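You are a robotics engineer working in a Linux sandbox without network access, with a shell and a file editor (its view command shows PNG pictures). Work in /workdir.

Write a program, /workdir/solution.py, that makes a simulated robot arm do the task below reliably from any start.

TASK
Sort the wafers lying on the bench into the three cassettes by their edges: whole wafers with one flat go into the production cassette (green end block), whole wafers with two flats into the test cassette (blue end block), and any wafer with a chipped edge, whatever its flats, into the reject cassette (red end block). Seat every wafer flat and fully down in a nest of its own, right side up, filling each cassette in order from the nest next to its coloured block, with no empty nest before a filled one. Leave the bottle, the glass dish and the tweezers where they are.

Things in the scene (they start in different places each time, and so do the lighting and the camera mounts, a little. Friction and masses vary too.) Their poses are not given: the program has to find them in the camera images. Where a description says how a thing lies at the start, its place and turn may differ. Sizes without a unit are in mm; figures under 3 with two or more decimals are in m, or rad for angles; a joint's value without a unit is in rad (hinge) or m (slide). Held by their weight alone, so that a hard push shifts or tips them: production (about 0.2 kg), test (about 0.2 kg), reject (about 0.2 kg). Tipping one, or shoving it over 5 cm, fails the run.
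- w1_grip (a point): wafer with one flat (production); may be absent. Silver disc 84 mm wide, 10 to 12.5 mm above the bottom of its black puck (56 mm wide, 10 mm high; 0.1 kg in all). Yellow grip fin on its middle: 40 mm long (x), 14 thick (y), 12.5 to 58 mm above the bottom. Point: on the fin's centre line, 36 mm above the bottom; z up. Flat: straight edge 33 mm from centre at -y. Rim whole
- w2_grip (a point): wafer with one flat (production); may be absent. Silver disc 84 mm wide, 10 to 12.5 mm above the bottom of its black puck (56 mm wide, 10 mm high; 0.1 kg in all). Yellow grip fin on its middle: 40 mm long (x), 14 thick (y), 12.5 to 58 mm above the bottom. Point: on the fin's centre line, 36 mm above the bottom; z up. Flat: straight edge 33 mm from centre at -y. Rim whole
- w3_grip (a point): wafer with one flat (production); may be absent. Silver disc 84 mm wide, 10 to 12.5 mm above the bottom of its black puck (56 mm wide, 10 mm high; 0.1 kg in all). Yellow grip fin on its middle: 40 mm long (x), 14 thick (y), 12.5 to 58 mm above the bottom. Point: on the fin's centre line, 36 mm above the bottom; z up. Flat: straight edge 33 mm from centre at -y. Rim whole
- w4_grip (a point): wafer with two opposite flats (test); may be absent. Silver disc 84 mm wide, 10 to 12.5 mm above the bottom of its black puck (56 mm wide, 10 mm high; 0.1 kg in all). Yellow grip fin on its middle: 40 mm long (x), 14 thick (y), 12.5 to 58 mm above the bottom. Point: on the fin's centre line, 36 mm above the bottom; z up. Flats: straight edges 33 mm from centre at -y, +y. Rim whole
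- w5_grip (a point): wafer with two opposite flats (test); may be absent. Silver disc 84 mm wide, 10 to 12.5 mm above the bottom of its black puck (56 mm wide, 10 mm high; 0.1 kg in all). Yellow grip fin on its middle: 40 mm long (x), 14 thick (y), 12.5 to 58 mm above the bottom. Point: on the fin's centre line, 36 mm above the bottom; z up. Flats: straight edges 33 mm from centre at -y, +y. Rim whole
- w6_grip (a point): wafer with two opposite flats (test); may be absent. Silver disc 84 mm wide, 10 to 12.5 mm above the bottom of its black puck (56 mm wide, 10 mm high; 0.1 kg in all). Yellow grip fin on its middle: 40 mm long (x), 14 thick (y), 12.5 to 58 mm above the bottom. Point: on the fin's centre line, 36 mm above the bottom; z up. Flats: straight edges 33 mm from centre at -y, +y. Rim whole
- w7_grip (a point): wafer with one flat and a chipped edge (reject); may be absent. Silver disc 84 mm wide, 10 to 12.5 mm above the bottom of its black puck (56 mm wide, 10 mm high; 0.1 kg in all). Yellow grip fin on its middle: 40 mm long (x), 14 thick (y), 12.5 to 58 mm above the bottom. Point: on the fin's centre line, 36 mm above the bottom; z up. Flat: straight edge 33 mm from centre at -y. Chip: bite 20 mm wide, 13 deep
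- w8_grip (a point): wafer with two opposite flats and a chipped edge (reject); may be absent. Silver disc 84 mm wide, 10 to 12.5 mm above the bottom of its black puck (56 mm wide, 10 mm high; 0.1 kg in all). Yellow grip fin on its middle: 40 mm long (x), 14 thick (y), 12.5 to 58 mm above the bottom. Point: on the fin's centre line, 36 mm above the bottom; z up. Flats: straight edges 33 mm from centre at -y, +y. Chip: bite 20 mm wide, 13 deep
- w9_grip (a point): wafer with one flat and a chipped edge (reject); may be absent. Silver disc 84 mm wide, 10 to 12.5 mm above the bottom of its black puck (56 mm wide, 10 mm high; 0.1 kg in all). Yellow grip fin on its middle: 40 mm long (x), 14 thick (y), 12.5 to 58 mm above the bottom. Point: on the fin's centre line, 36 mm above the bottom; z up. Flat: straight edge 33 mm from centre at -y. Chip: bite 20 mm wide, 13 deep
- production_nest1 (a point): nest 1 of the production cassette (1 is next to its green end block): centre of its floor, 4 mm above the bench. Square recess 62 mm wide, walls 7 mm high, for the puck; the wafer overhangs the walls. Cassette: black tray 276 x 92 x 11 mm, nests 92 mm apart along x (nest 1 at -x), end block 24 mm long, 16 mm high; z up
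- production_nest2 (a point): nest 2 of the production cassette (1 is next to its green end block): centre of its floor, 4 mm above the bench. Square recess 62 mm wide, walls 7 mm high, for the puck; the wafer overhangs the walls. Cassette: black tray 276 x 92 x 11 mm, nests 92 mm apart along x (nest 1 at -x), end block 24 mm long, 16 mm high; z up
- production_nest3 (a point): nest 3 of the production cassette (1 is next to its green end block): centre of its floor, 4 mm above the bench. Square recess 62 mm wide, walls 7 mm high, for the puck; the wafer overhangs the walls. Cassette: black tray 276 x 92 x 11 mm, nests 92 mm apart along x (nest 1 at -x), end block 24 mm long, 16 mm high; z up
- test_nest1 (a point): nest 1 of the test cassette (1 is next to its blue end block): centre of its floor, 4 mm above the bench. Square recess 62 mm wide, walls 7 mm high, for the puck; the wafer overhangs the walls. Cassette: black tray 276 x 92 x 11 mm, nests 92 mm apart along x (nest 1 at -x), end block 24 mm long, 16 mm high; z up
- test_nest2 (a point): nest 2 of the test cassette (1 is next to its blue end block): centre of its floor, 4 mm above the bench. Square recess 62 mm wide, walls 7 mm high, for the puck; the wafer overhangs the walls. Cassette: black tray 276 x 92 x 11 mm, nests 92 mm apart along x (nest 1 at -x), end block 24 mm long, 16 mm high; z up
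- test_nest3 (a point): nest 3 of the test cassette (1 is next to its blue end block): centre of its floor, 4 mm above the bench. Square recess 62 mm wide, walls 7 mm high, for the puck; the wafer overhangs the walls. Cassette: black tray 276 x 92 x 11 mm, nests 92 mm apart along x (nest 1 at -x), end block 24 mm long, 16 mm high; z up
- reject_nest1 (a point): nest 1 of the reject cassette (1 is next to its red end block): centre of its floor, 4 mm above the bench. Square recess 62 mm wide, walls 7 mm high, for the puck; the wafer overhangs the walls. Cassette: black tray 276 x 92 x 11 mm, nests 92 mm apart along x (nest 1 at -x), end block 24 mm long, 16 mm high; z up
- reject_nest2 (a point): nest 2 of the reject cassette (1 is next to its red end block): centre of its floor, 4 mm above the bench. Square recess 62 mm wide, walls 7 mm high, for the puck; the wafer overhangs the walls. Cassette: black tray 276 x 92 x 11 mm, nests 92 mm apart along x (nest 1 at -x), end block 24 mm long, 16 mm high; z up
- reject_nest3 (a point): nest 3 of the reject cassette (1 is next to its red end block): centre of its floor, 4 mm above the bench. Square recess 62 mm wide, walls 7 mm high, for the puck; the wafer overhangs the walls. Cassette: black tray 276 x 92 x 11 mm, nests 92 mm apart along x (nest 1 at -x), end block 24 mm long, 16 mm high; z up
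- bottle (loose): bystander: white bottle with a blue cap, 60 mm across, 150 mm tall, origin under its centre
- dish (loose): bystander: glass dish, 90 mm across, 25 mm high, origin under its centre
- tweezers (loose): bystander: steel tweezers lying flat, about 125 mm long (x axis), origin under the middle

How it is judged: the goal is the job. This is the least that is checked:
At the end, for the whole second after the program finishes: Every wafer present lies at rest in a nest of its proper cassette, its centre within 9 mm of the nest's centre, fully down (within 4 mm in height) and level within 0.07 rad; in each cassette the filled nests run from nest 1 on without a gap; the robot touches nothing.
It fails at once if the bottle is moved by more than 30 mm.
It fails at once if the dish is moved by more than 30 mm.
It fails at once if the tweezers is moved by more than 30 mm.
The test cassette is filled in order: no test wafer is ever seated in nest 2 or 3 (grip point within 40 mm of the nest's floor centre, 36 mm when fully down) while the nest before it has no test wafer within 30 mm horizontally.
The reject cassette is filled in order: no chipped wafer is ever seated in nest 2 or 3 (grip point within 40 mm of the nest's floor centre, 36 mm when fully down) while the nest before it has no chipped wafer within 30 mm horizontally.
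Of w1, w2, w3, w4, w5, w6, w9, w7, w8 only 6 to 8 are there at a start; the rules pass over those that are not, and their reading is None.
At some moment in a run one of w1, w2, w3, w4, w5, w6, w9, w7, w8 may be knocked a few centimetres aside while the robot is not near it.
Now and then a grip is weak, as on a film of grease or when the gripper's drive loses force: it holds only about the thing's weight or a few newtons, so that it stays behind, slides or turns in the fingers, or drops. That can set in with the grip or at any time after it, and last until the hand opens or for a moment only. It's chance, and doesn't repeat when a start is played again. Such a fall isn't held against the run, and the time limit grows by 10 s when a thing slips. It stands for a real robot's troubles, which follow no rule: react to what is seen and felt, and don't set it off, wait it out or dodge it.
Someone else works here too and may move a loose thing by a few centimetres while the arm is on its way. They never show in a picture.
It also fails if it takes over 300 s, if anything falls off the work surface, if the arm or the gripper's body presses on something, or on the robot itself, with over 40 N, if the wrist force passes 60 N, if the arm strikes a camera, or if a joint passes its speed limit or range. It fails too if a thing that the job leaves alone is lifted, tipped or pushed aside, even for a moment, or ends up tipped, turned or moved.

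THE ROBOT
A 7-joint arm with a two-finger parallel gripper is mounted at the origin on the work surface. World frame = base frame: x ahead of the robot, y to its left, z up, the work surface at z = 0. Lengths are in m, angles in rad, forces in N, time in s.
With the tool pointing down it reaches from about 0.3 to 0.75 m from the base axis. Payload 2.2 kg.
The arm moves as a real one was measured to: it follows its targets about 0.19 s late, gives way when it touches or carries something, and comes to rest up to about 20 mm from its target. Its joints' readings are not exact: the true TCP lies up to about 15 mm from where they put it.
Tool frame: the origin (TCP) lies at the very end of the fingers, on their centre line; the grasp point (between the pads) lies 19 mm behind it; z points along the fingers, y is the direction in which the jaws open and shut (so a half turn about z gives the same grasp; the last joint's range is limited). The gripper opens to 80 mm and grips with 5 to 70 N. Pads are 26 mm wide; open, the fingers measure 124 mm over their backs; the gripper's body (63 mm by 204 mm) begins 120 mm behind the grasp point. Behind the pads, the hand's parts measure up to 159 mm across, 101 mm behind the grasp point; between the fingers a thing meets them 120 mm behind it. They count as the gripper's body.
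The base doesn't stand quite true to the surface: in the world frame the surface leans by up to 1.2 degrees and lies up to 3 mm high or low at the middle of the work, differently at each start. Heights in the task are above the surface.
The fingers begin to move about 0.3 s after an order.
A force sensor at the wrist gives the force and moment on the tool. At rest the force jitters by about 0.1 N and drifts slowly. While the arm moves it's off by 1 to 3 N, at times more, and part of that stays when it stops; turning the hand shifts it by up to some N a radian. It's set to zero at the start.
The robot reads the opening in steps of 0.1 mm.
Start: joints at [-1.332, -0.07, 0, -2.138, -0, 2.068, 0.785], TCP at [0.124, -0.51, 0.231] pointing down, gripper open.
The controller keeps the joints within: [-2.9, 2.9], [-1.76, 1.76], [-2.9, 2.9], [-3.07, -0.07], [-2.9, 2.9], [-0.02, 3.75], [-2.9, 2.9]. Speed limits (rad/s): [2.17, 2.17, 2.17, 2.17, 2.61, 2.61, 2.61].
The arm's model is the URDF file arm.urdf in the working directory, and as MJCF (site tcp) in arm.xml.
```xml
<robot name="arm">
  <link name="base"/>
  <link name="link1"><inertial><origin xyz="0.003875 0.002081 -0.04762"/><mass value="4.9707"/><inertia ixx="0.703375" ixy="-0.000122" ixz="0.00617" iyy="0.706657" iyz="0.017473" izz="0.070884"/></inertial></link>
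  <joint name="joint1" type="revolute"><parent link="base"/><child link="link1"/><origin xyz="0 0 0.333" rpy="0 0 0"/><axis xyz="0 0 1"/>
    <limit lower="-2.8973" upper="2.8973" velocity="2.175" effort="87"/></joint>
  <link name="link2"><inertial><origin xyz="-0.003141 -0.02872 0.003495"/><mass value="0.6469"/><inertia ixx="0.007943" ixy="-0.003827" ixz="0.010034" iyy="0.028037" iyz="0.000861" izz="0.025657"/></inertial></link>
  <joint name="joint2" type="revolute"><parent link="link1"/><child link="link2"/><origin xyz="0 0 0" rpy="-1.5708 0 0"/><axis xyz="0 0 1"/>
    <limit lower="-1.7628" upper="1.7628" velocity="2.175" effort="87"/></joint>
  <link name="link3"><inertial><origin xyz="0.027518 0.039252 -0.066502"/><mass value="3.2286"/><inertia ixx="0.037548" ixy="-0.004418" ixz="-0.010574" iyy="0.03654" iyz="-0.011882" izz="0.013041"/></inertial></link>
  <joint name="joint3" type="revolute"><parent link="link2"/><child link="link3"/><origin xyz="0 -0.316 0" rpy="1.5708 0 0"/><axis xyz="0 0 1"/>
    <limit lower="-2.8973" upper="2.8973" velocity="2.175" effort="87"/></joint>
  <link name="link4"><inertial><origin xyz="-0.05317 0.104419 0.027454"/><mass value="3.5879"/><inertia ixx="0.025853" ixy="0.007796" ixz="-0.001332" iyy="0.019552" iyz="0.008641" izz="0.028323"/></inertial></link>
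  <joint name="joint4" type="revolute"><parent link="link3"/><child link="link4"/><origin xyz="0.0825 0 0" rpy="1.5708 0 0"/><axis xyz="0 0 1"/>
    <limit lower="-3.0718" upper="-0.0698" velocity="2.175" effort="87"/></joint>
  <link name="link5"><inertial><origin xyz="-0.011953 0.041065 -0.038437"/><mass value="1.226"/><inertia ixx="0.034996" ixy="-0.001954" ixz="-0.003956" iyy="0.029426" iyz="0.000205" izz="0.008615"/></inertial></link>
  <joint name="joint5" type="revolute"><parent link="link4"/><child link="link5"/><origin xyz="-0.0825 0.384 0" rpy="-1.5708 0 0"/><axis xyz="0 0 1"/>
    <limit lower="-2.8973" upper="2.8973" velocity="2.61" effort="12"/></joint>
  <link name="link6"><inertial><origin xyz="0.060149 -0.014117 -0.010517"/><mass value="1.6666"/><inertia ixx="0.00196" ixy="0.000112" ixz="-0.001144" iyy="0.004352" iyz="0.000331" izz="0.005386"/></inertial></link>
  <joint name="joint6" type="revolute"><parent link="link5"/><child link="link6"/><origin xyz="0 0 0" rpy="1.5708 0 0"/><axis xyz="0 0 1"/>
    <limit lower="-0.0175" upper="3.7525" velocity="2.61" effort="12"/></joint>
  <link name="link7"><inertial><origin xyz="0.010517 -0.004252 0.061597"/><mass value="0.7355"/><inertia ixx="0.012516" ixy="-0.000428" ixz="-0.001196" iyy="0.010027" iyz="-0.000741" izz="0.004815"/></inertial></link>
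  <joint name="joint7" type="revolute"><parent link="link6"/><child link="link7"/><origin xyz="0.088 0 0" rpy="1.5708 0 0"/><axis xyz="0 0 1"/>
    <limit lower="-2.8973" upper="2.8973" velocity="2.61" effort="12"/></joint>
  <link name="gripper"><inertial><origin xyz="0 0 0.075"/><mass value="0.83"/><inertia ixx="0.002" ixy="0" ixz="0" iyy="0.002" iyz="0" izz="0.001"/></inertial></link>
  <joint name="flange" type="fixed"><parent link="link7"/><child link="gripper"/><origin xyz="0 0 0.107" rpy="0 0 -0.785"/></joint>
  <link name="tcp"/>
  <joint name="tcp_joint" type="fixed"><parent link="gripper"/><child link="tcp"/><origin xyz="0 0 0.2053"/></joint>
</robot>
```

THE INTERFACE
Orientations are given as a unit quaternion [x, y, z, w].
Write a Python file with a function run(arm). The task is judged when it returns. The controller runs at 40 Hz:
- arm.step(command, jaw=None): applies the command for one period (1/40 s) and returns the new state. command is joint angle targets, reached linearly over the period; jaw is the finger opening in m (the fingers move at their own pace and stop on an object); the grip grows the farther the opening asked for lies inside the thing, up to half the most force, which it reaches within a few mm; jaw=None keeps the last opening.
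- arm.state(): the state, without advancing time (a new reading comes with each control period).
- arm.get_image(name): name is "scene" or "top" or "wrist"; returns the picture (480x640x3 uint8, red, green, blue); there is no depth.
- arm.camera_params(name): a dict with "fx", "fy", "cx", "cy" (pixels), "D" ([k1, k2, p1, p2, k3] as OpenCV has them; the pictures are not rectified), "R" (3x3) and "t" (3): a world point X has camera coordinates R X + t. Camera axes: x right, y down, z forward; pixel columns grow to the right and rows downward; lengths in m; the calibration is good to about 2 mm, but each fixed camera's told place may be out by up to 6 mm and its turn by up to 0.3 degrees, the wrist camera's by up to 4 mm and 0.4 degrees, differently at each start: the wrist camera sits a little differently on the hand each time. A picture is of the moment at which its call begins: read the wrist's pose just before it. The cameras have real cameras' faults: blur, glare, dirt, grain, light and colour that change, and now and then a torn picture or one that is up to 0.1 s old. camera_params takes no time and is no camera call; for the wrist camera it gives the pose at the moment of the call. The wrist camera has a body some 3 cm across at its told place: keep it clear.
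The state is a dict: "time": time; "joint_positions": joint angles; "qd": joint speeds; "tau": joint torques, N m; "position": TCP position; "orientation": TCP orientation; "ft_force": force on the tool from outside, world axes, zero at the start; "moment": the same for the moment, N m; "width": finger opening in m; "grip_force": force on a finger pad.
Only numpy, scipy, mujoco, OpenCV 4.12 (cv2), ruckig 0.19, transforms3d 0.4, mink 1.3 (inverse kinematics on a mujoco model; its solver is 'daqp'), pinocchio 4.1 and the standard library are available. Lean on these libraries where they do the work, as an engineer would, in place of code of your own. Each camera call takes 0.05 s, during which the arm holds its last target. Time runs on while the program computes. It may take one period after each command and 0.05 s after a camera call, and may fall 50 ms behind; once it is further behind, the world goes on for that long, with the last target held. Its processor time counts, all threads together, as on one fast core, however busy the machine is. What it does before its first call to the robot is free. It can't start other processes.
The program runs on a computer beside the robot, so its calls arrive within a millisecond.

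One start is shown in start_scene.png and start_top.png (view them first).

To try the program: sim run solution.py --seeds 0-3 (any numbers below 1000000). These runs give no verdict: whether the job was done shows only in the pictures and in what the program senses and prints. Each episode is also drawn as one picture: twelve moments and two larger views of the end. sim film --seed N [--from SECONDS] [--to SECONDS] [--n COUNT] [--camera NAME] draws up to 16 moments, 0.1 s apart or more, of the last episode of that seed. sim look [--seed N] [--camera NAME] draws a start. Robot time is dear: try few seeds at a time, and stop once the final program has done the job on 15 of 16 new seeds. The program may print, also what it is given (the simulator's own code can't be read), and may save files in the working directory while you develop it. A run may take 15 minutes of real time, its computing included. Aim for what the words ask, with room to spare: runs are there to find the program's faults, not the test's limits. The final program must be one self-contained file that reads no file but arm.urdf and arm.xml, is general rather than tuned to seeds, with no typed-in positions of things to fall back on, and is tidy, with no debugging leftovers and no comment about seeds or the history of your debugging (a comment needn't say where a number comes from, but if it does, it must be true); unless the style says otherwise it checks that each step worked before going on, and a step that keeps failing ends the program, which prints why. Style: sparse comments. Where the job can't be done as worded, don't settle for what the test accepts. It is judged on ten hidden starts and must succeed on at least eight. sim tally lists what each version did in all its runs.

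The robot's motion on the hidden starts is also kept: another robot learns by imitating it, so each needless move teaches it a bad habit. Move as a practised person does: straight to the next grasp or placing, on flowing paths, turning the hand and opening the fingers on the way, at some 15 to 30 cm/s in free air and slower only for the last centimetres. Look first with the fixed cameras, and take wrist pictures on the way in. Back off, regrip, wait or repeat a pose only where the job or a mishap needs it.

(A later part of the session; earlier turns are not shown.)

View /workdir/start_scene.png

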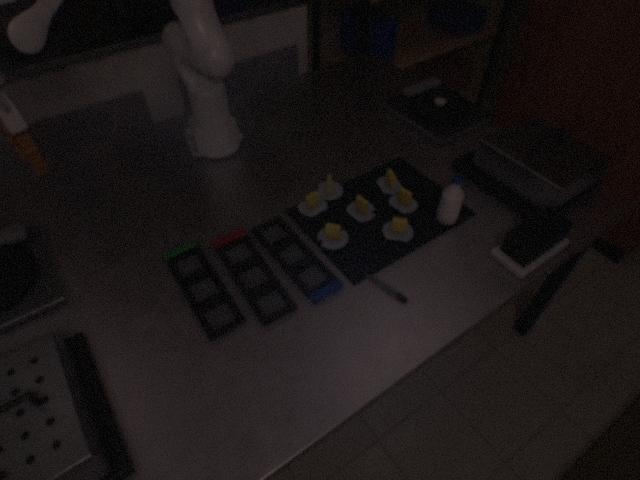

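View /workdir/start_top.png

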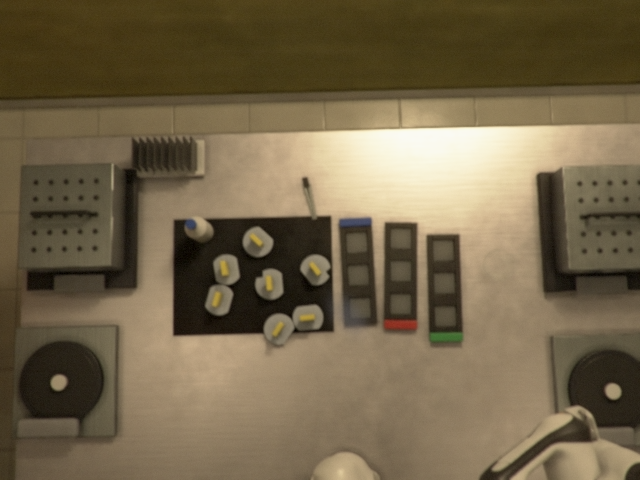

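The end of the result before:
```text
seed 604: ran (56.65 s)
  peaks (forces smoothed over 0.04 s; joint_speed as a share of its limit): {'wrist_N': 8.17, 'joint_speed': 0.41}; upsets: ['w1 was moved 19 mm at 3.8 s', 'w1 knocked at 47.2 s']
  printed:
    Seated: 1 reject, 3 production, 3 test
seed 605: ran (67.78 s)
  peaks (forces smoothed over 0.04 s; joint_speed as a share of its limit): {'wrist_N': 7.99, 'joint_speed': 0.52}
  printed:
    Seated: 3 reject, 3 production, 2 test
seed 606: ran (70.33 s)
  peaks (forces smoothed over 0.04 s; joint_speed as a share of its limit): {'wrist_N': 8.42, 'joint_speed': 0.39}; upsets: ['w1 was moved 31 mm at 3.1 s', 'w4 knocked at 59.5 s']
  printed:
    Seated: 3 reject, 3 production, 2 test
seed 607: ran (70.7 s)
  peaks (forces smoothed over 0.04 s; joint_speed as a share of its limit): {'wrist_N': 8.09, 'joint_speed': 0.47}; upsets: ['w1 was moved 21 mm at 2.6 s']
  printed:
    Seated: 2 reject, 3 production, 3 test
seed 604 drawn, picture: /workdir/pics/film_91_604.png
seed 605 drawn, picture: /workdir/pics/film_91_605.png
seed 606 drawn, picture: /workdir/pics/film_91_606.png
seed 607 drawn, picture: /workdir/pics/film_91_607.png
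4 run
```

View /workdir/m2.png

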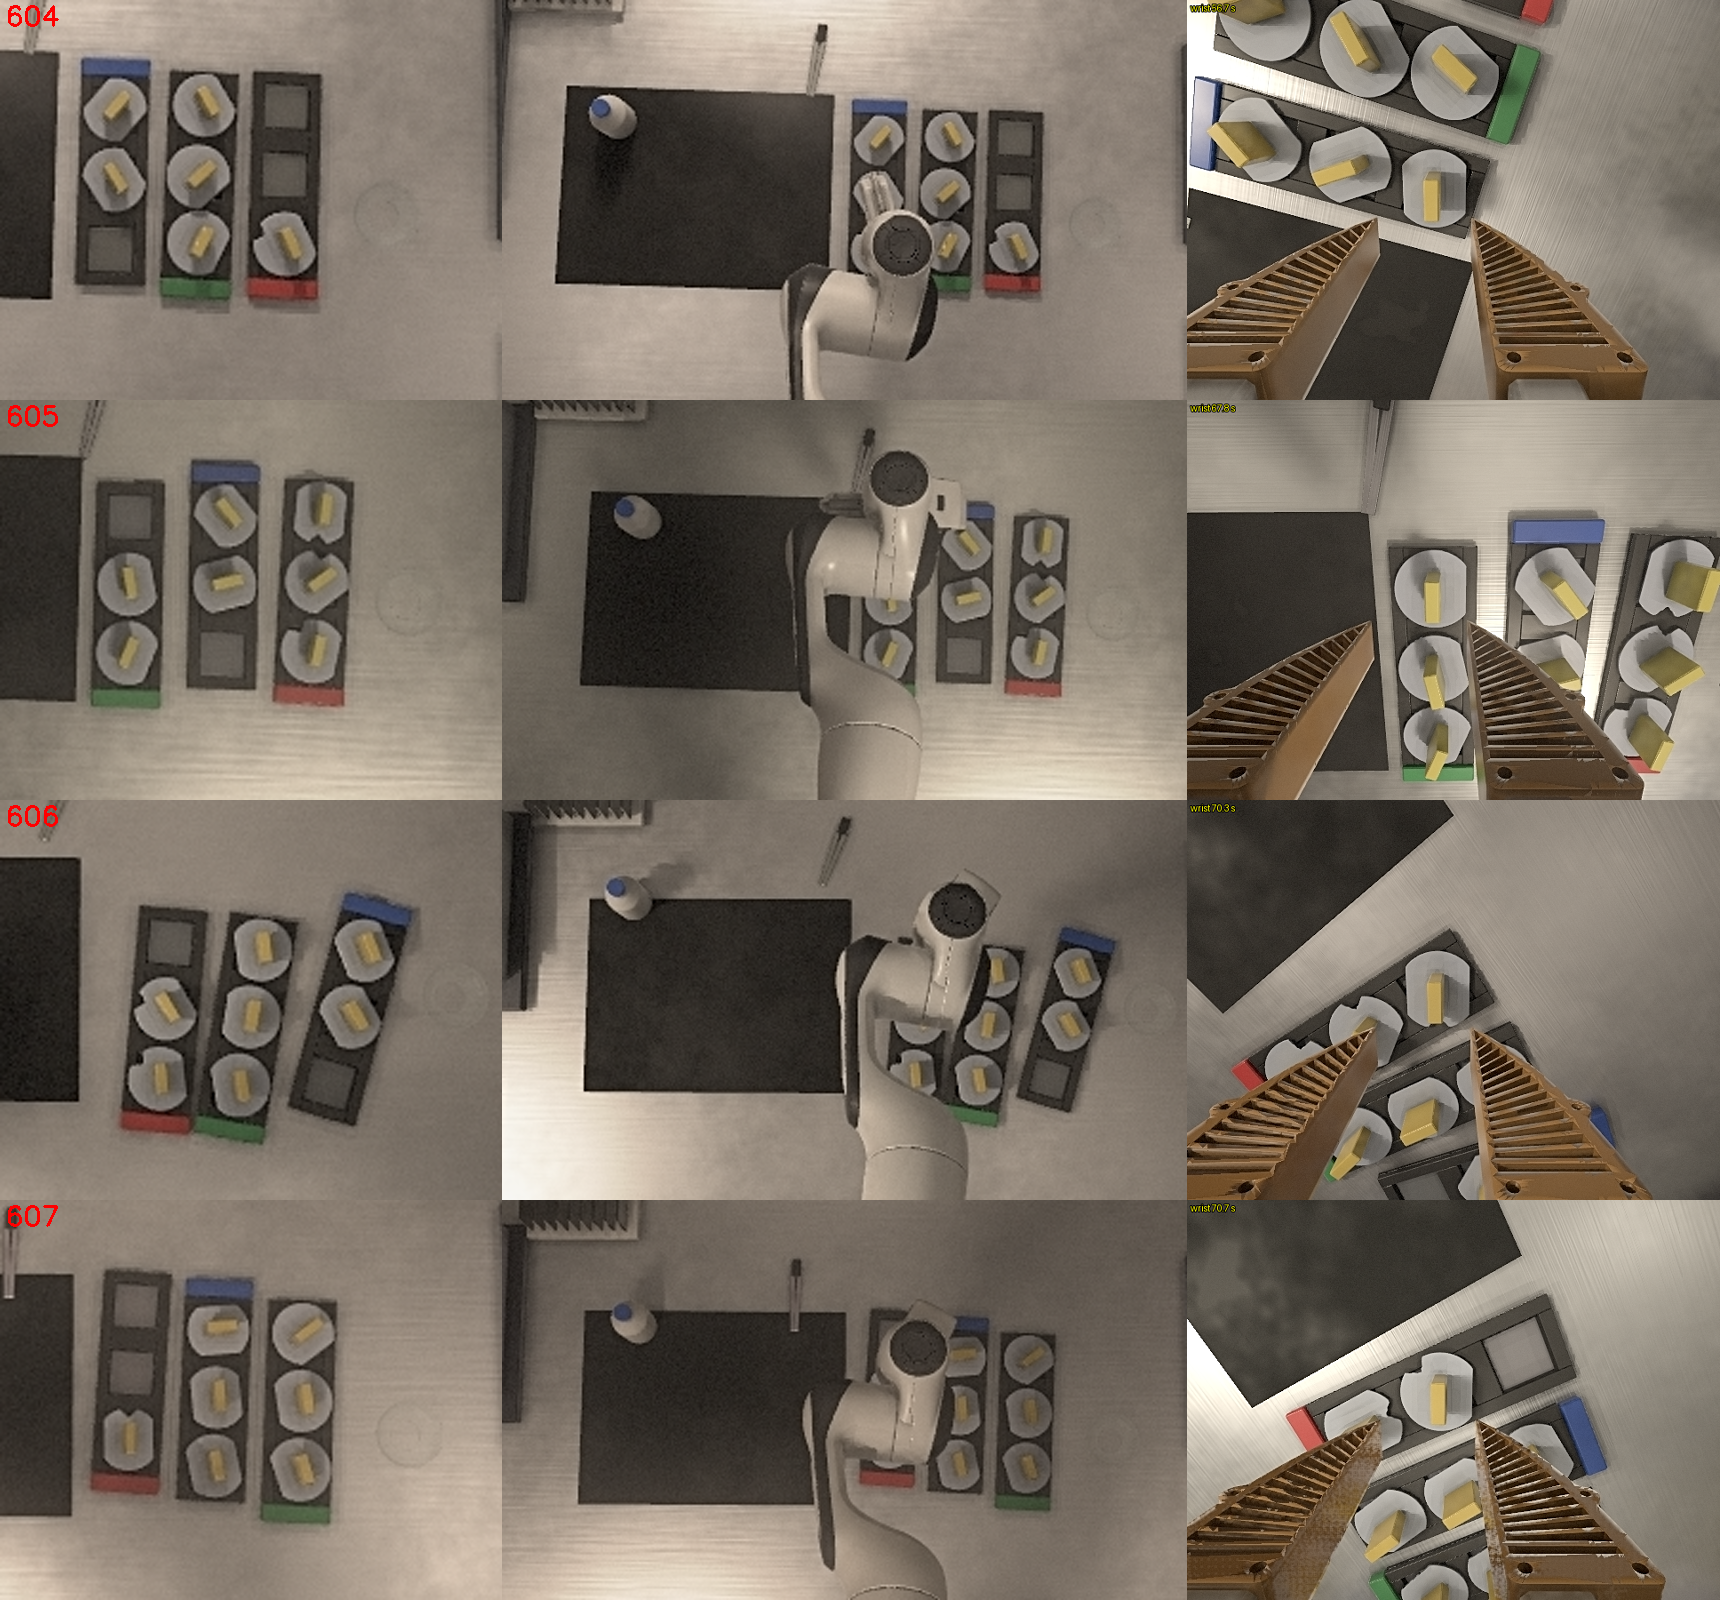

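```bash
cd /workdir && python3 fin.py 608-611
```

View /workdir/m2.png

```text
seed 608: ran (65.03 s)
  peaks (forces smoothed over 0.04 s; joint_speed as a share of its limit): {'wrist_N': 8.63, 'joint_speed': 0.42}; upsets: ['production was moved 16 mm at 6.0 s']
  printed:
    Seated: 3 reject, 2 production, 3 test
seed 609: ran (71.35 s)
  peaks (forces smoothed over 0.04 s; joint_speed as a share of its limit): {'wrist_N': 8.11, 'joint_speed': 0.72}; upsets: ['w1 was moved 28 mm at 18.0 s', 'w2 knocked at 30.8 s']
  printed:
    The wafer slipped out of the fingers.
    Seated: 2 reject, 3 production, 3 test
seed 610: ran (67.33 s)
  peaks (forces smoothed over 0.04 s; joint_speed as a share of its limit): {'wrist_N': 9.87, 'joint_speed': 0.36}
  printed:
    Seated: 2 reject, 3 production, 3 test
seed 611: ran (56.23 s)
  peaks (forces smoothed over 0.04 s; joint_speed as a share of its limit): {'wrist_N': 7.4, 'joint_speed': 0.45}; upsets: ['w8 knocked at 38.0 s']
  printed:
    Seated: 3 reject, 2 production, 1 test
seed 608 drawn, picture: /workdir/pics/film_95_608.png
seed 609 drawn, picture: /workdir/pics/film_95_609.png
seed 610 drawn, picture: /workdir/pics/film_95_610.png
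seed 611 drawn, picture: /workdir/pics/film_95_611.png
4 run
```

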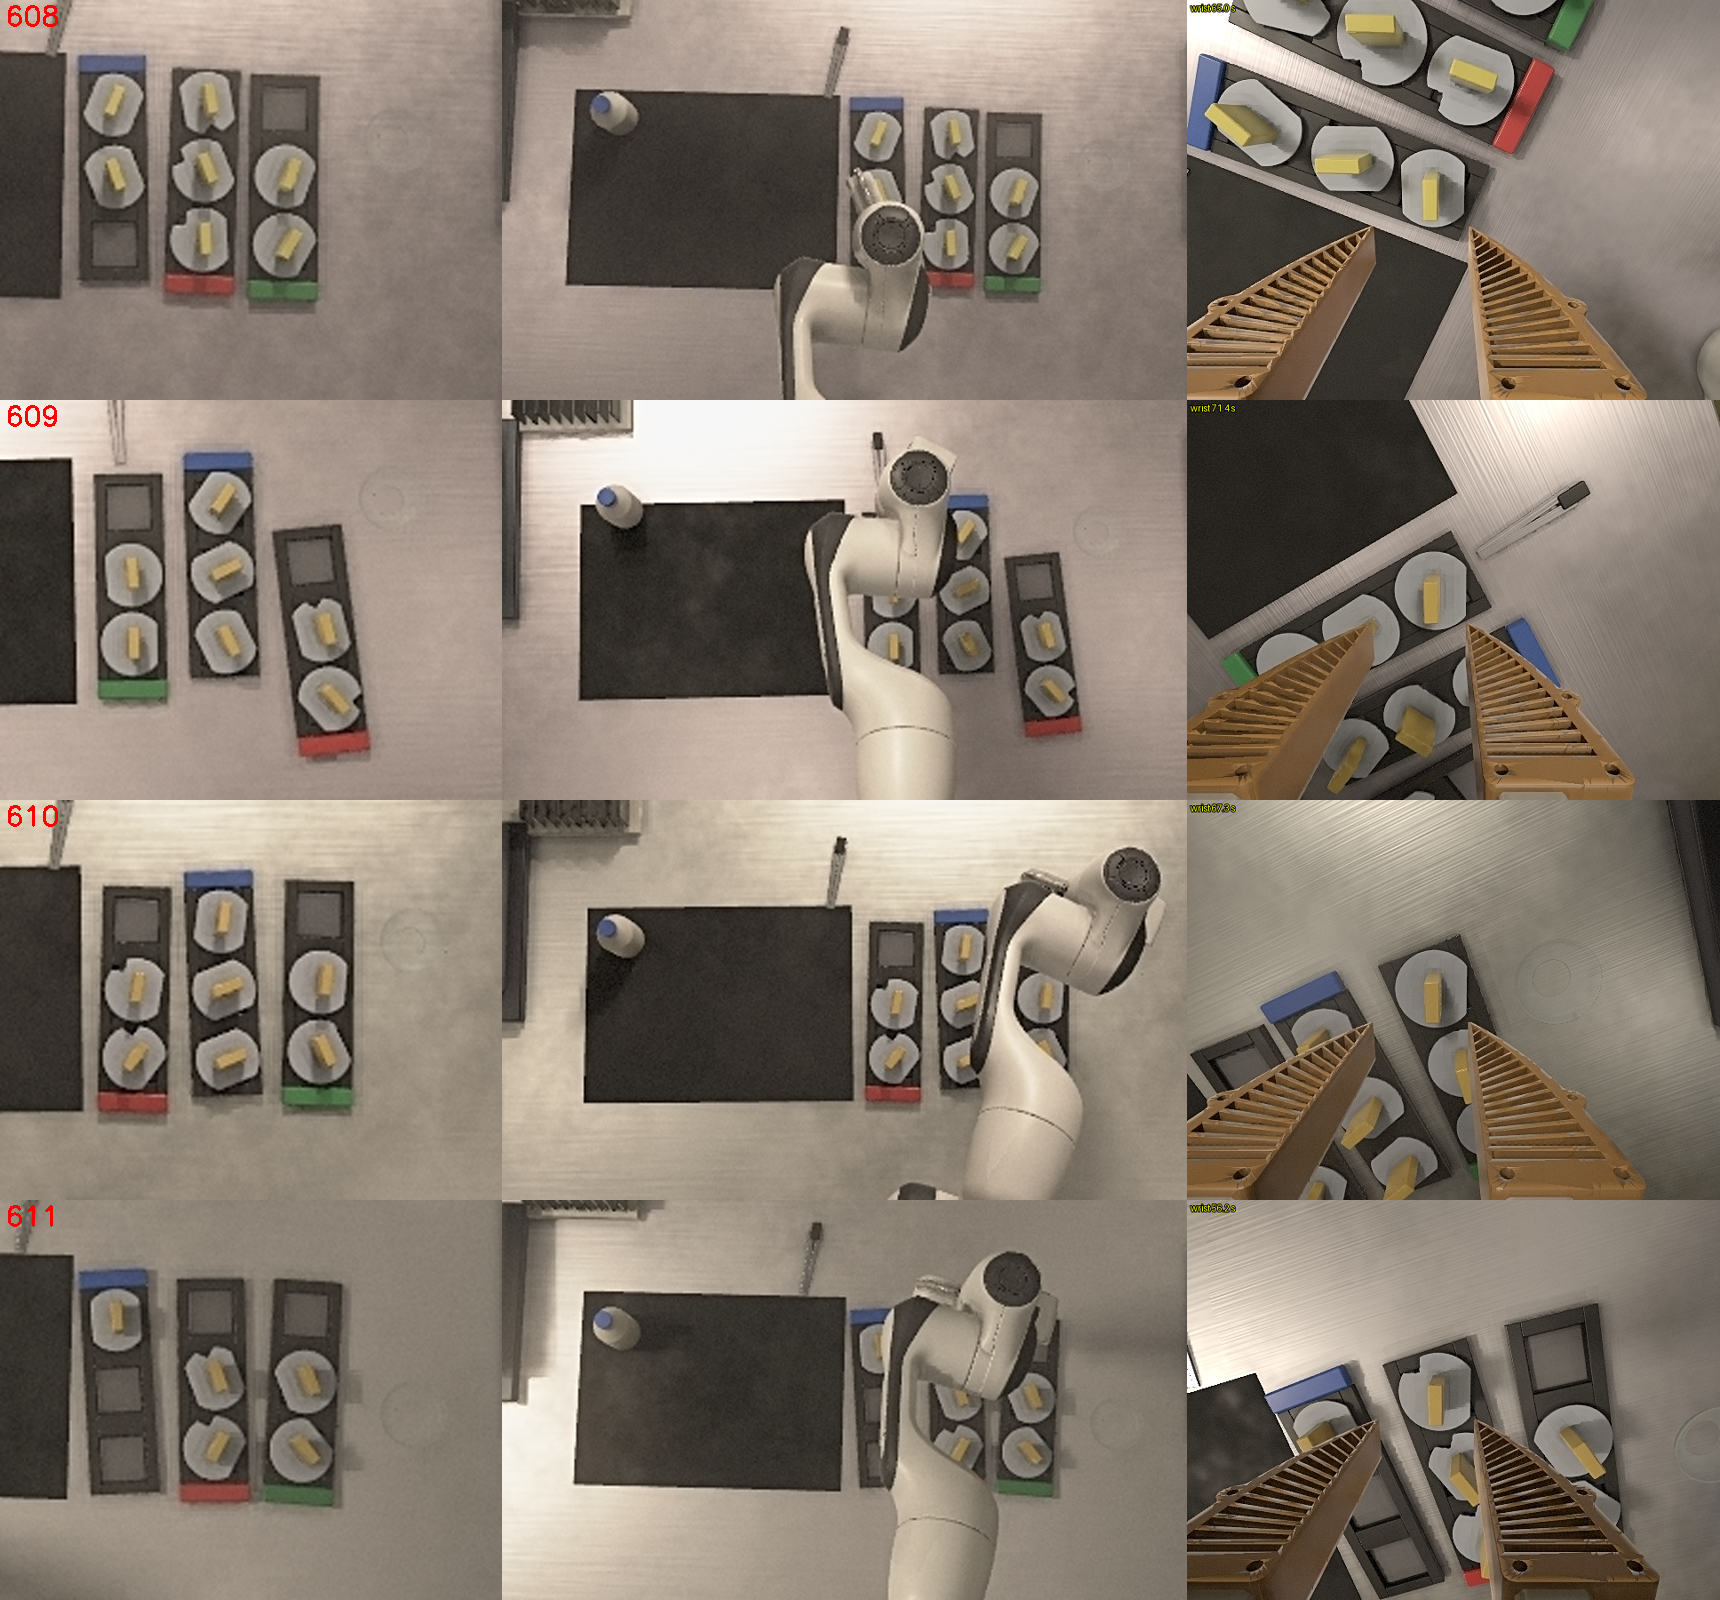

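```bash
cd /workdir && python3 fin.py 612-615; md5sum solution.py; sim tally; wc -l solution.py; grep -nE "dbg|log\(self|seed|pickle|open\(" solution.py; grep -n "#" solution.py
```

View /workdir/m2.png

```text
seed 612: ran (2.2 s)
  peaks (forces smoothed over 0.04 s; joint_speed as a share of its limit): {'wrist_N': 0.06, 'joint_speed': 0.0}
  printed:
    Stopped: the top camera shows no production cassette.
seed 613: ran (68.38 s)
  peaks (forces smoothed over 0.04 s; joint_speed as a share of its limit): {'wrist_N': 7.92, 'joint_speed': 0.61}
  printed:
    The wafer is not down in its nest.
    Seated: 2 reject, 2 production, 3 test
seed 614: ran (71.5 s)
  peaks (forces smoothed over 0.04 s; joint_speed as a share of its limit): {'wrist_N': 8.55, 'joint_speed': 0.72}; upsets: ['w5 knocked at 52.2 s']
  printed:
    The wafer slipped out of the fingers.
    Seated: 3 reject, 2 production, 3 test
seed 615: ran (72.88 s)
  peaks (forces smoothed over 0.04 s; joint_speed as a share of its limit): {'wrist_N': 8.09, 'joint_speed': 0.41}; upsets: ['w1 was moved 25 mm at 2.8 s', 'w6 knocked at 62.5 s']
  printed:
    The cassette is not as expected; looking again from above.
    Seated: 3 reject, 3 production, 2 test
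seed 612 drawn, picture: /workdir/pics/film_99_612.png
seed 613 drawn, picture: /workdir/pics/film_99_613.png
seed 614 drawn, picture: /workdir/pics/film_99_614.png
seed 615 drawn, picture: /workdir/pics/film_99_615.png
4 run

8c4be6b57138e7b977d09ca1a72de9a0  solution.py
versions 1-9: 33 runs
version 10, dev.py: 4 runs, on seeds 100-103; peak wrist force 9 N, highest fall 1 mm, largest shift of a thing to be left alone 0 mm
version 11, dev.py: 4 runs, on seeds 104-107; peak wrist force 9 N, highest fall 0 mm, largest shift of a thing to be left alone 0 mm
version 12, dev.py: 4 runs, on seeds 105,108-110; peak wrist force 9 N, highest fall 0 mm, largest shift of a thing to be left alone 8 mm
version 13, dev.py: 8 runs, on seeds 200-207; peak wrist force 9 N, highest fall 0 mm, largest shift of a thing to be left alone 9 mm
version 14, dev.py: 6 runs, on seeds 300-305; peak wrist force 9 N, highest fall 1 mm, largest shift of a thing to be left alone 0 mm
version 15, solution.py: 4 runs, on seeds 304-307; peak wrist force 9 N, highest fall 1 mm, largest shift of a thing to be left alone 0 mm
version 16, solution.py: 4 runs, on seeds 400-403; peak wrist force 8 N, highest fall 0 mm, largest shift of a thing to be left alone 0 mm
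version 17, dev.py: 1 runs, on seeds 401; peak wrist force 8 N, highest fall 0 mm, largest shift of a thing to be left alone 0 mm
version 18, dev.py: 1 runs, on seeds 401; peak wrist force 9 N, highest fall 0 mm, largest shift of a thing to be left alone 0 mm
version 19, solution.py: 12 runs, on seeds 500-511; peak wrist force 10 N, highest fall 0 mm, largest shift of a thing to be left alone 0 mm
version 20, dev.py: 1 runs, on seeds 509; peak wrist force 8 N, highest fall 0 mm, largest shift of a thing to be left alone 0 mm
version 21, solution.py as it stands: 17 runs, on seeds 509,600-615; peak wrist force 10 N, highest fall 0 mm, largest shift of a thing to be left alone 0 mm
1240 solution.py
21:# Sizes across are half sizes; heights are above the bench.
29:FIN_SPACING = 0.058  # the discs keep two fins farther apart than this
31:PAD_GAP = 0.0023  # between a nest's light floor and its walls
34:BELOW_FIN = 128  # mask value that hides all but the top of a fin
36:TWIST = 0.025  # the hand's true turn about its axis less its reading, measured from wrist pictures
39:PRESS = 0.009  # how far below the seat the hand aims
40:CRUISE = 0.115  # TCP height at which a held wafer clears the other fins
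94:    # Fitted to the arm's logged joint torques.
152:        # Easing off to a lower speed is done in velocity mode; lowering the limit would make Ruckig brake hard.
188:        # Joints 3 and 5 mostly stand still in their friction; the others make up for them.
265:        # The lens model folds back far outside the picture, so such points are kept at its fringe.
285:# Edge points with tangents and outward directions. Polarity: +1 lighter inside, -1 darker, 0 either.
362:        self.slope = slope[:, 5:-5] * light ** 0.35  # light bleeds into dark; this puts the edge back
363:        # A dark thing ends at the first step up; a later one is the edge of its shadow.
611:        self.upset = False  # it may lie tilted or well away from where it is expected
615:        self.nudge = np.zeros(3)  # correction of the aim after it came to lie on a nest's wall
749:            # Hanging below the pads, a wafer slides down far more readily than it turns or slides sideways.
764:        self.anchored = False  # a nest's floor has been seen on this approach
824:        # Shadow or glare can shift the tray's outline by some millimetres, so the nest floors have the last word.
868:        self.glimpsed, self.ghosts = [], []  # fins seen only once from above; fins that were none
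871:        self.offset = np.zeros(3)  # from where the top camera puts a thing to where the hand finds it
945:        # Beside the bottle a higher grip keeps the hand above the cap.
1191:        # The seating is checked on the way up to whatever comes next.
```

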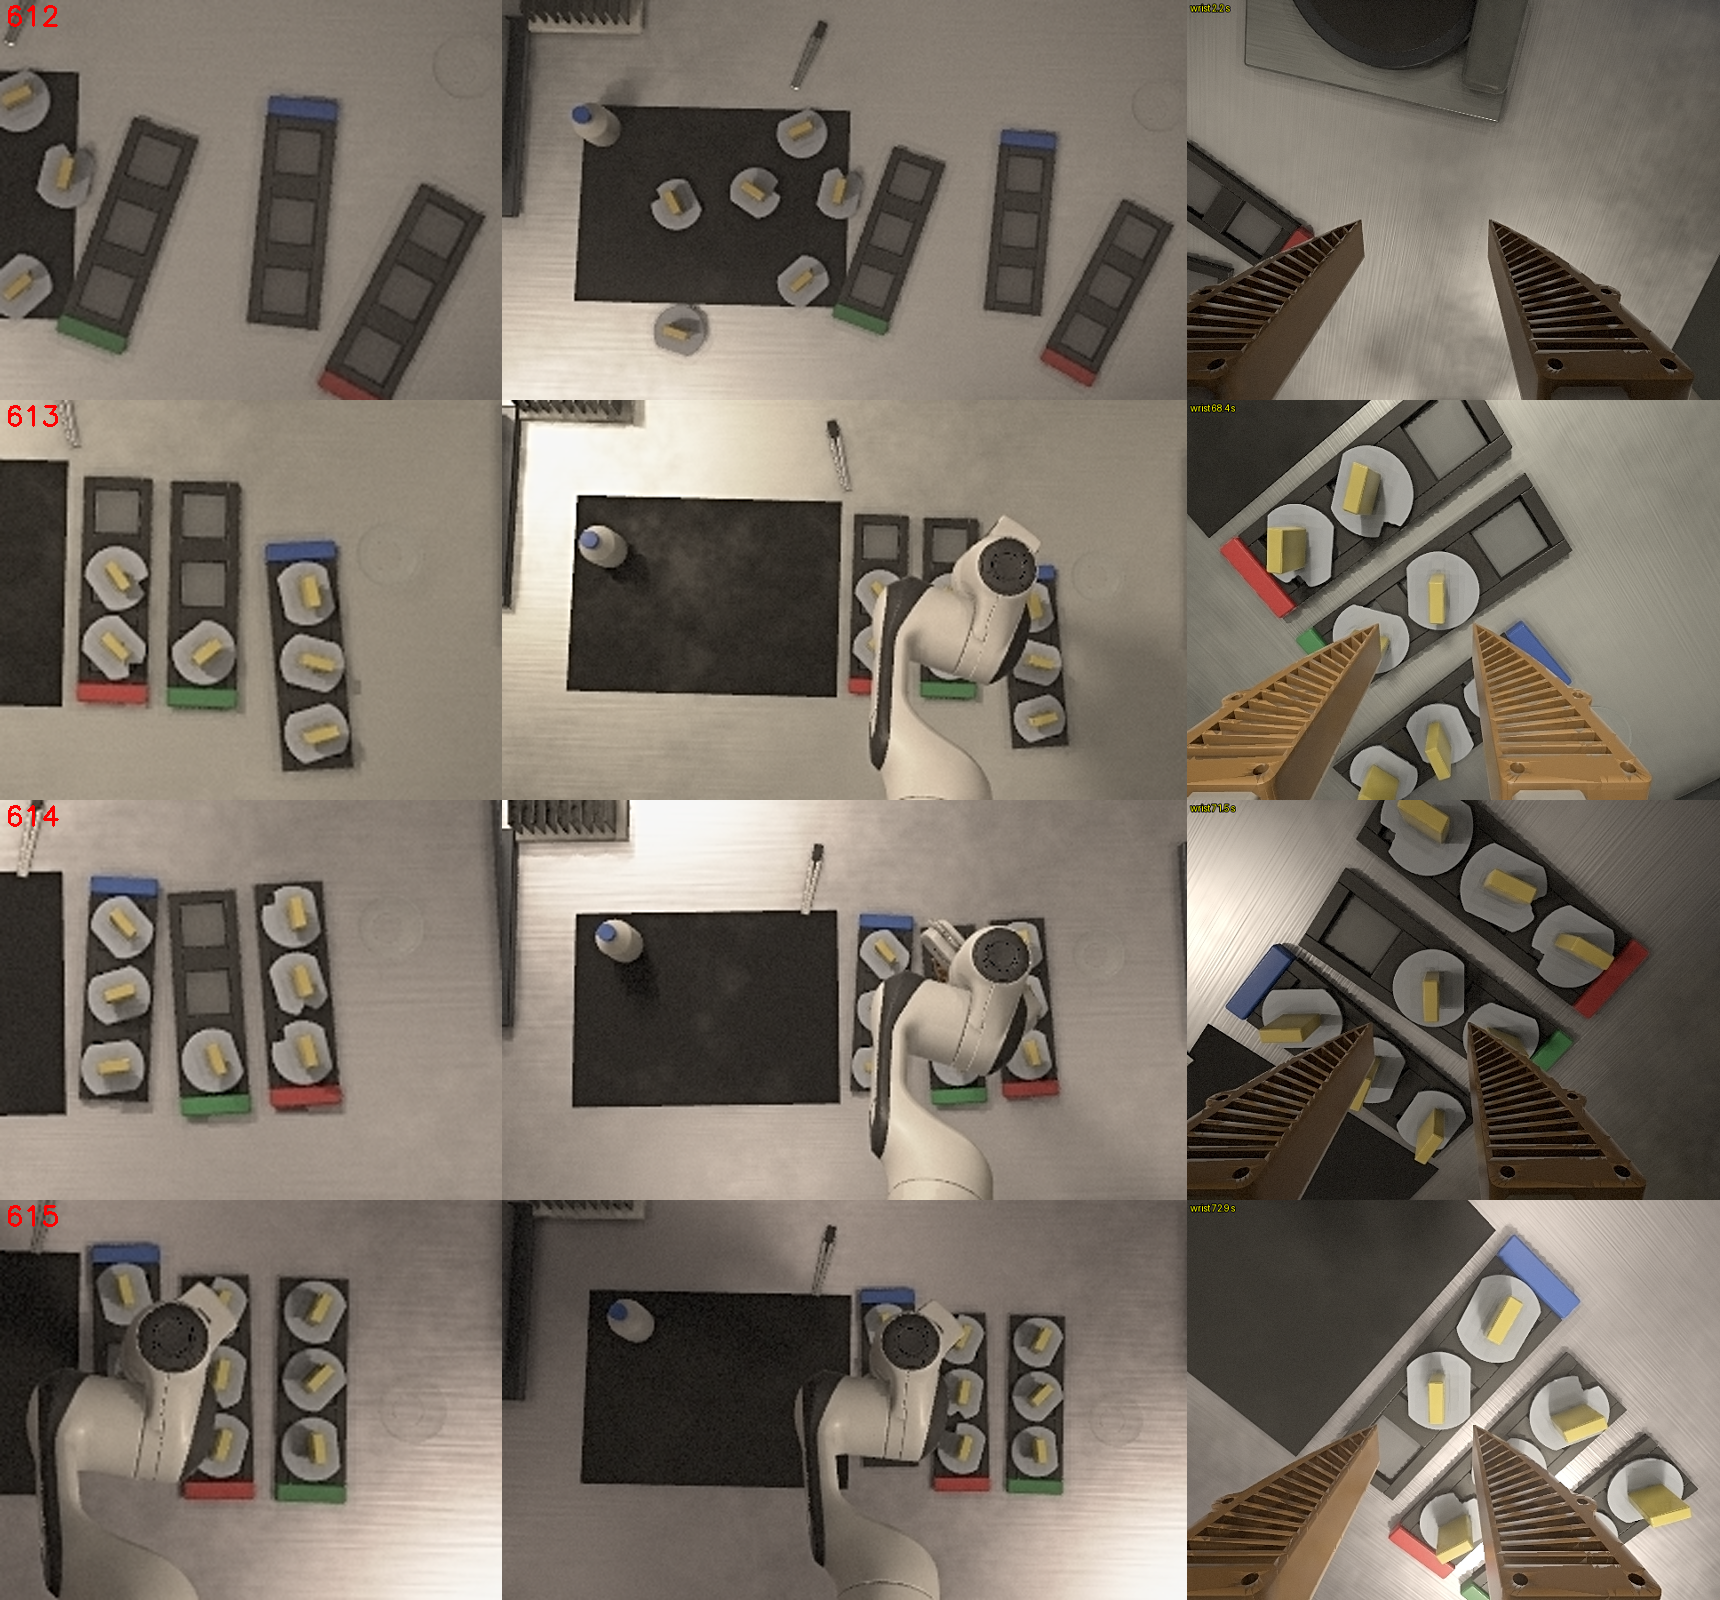

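```bash
cd /workdir && cat > t16.py <<'E'
from lib import *
rows=[]
for seed,k in ((108,50874),(109,208081),(110,332785),(200,135890),(201,87507),(202,1006),(203,342106),(204,13152),(205,412084),(206,386852),(207,9756)):
    d=pickle.load(open(f'data/old/r_{k}.pkl','rb'));P=[p for p in d['pics'] if p[0]=='top'];B=[];b=None;G=[]
    for i in range(0,len(P)-2,3):
        im=np.median([mkview(p).image for p in P[i:i+3]],0).astype(np.uint8);v=View(im,P[i][2]);b=find_bottle(v,balanced(v),b);B.append((P[i][1]['time'],b))
        g=np.log(v.colour[...,0]+20);G.append(g-cv2.GaussianBlur(g,(0,0),6))
    print(seed,'bottle',[(round(t),round(float(apart(x,B[0][1])*1e3))) for t,x in B if apart(x,B[0][1])>.003])
    o=np.clip(128+350*np.dstack([G[0],G[0],G[-1]]),0,255).astype(np.uint8)[150:360,160:540];o=cv2.resize(o,None,fx=1.7,fy=1.7,interpolation=cv2.INTER_CUBIC);cv2.putText(o,str(seed),(5,25),0,.9,(0,0,255),2);rows.append(o)
tile(rows,3)
E
python3 t16.py
```

View /workdir/m.png

```text
108 bottle []
109 bottle []
110 bottle []
200 bottle []
201 bottle []
202 bottle []
203 bottle []
204 bottle []
205 bottle []
206 bottle []
207 bottle []
```

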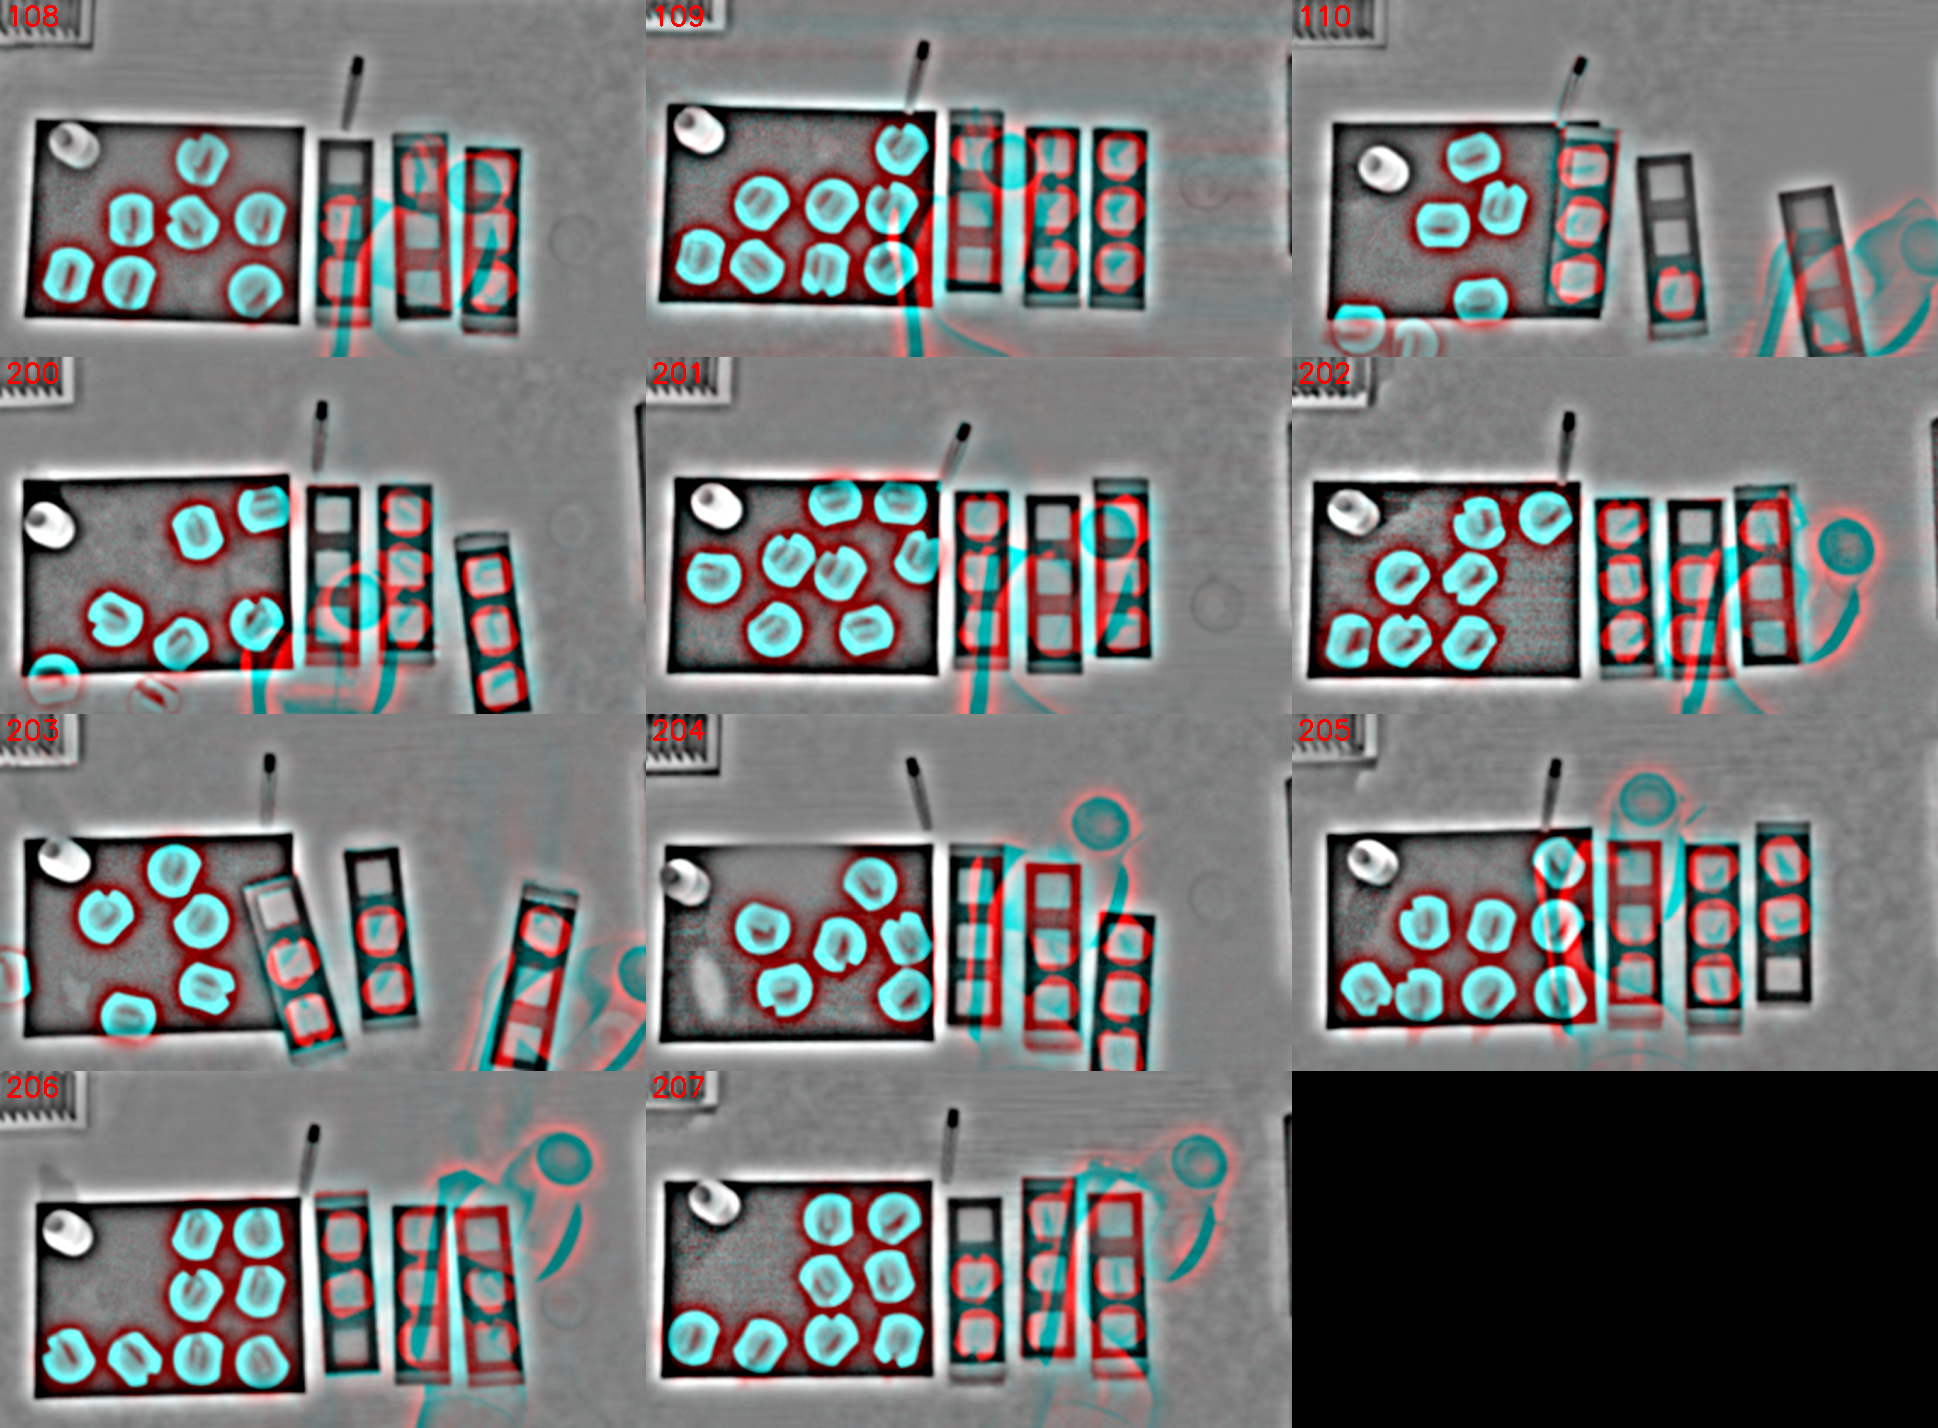

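```bash
cd /workdir && cat > t17.py <<'E'
from lib import *
T=[]
for k,ts,c in ((332785,(0,44,49.5,55,57),(.74,.09)),(87507,(0,10.5,14.5,22.5,65),(.76,.01))):
    d=pickle.load(open(f'data/old/r_{k}.pkl','rb'));P=[p for p in d['pics'] if p[0]=='top']
    for t in ts:
        i=min(range(0,len(P)-2,3),key=lambda i:abs(P[i][1]['time']-t));v=mkview(P[i]);im=np.mean([mkview(p).image for p in P[i:i+3]],0).astype(np.uint8)
        o=cv2.resize(cv2.getRectSubPix(im,(60,80),tuple(v.project(np.array([*c,0]))))[...,::-1],None,fx=5,fy=5,interpolation=cv2.INTER_CUBIC);o=cv2.normalize(o,None,0,255,cv2.NORM_MINMAX);o[:,::50]=(0,255,0)
        cv2.putText(o,'%.1f s'%P[i][1]['time'],(5,25),0,.8,(0,0,255),2);T.append(o)
tile(T,5)
E
python3 t17.py; md5sum solution.py
```

View /workdir/m.png

```text
8c4be6b57138e7b977d09ca1a72de9a0  solution.py
```

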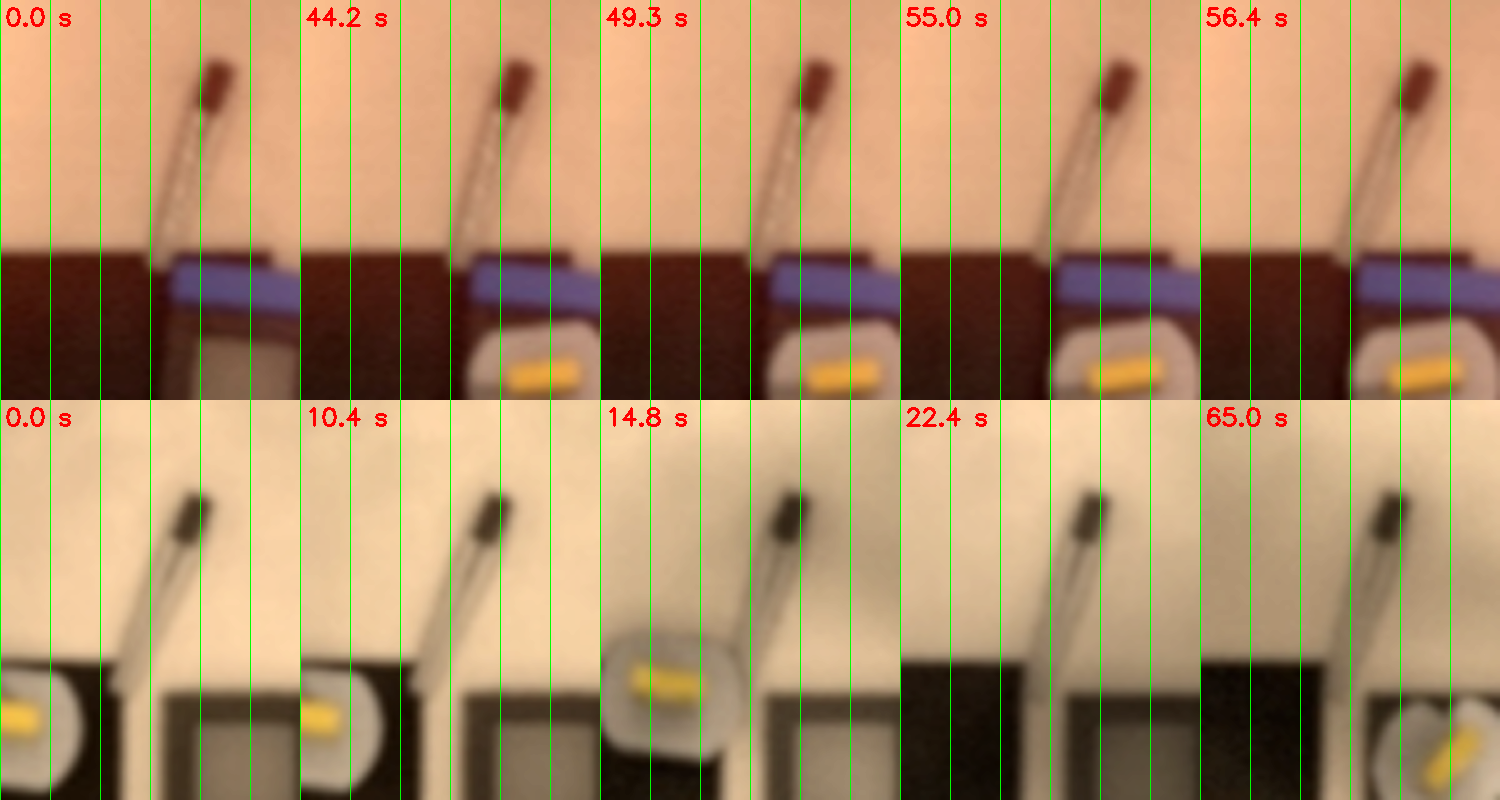

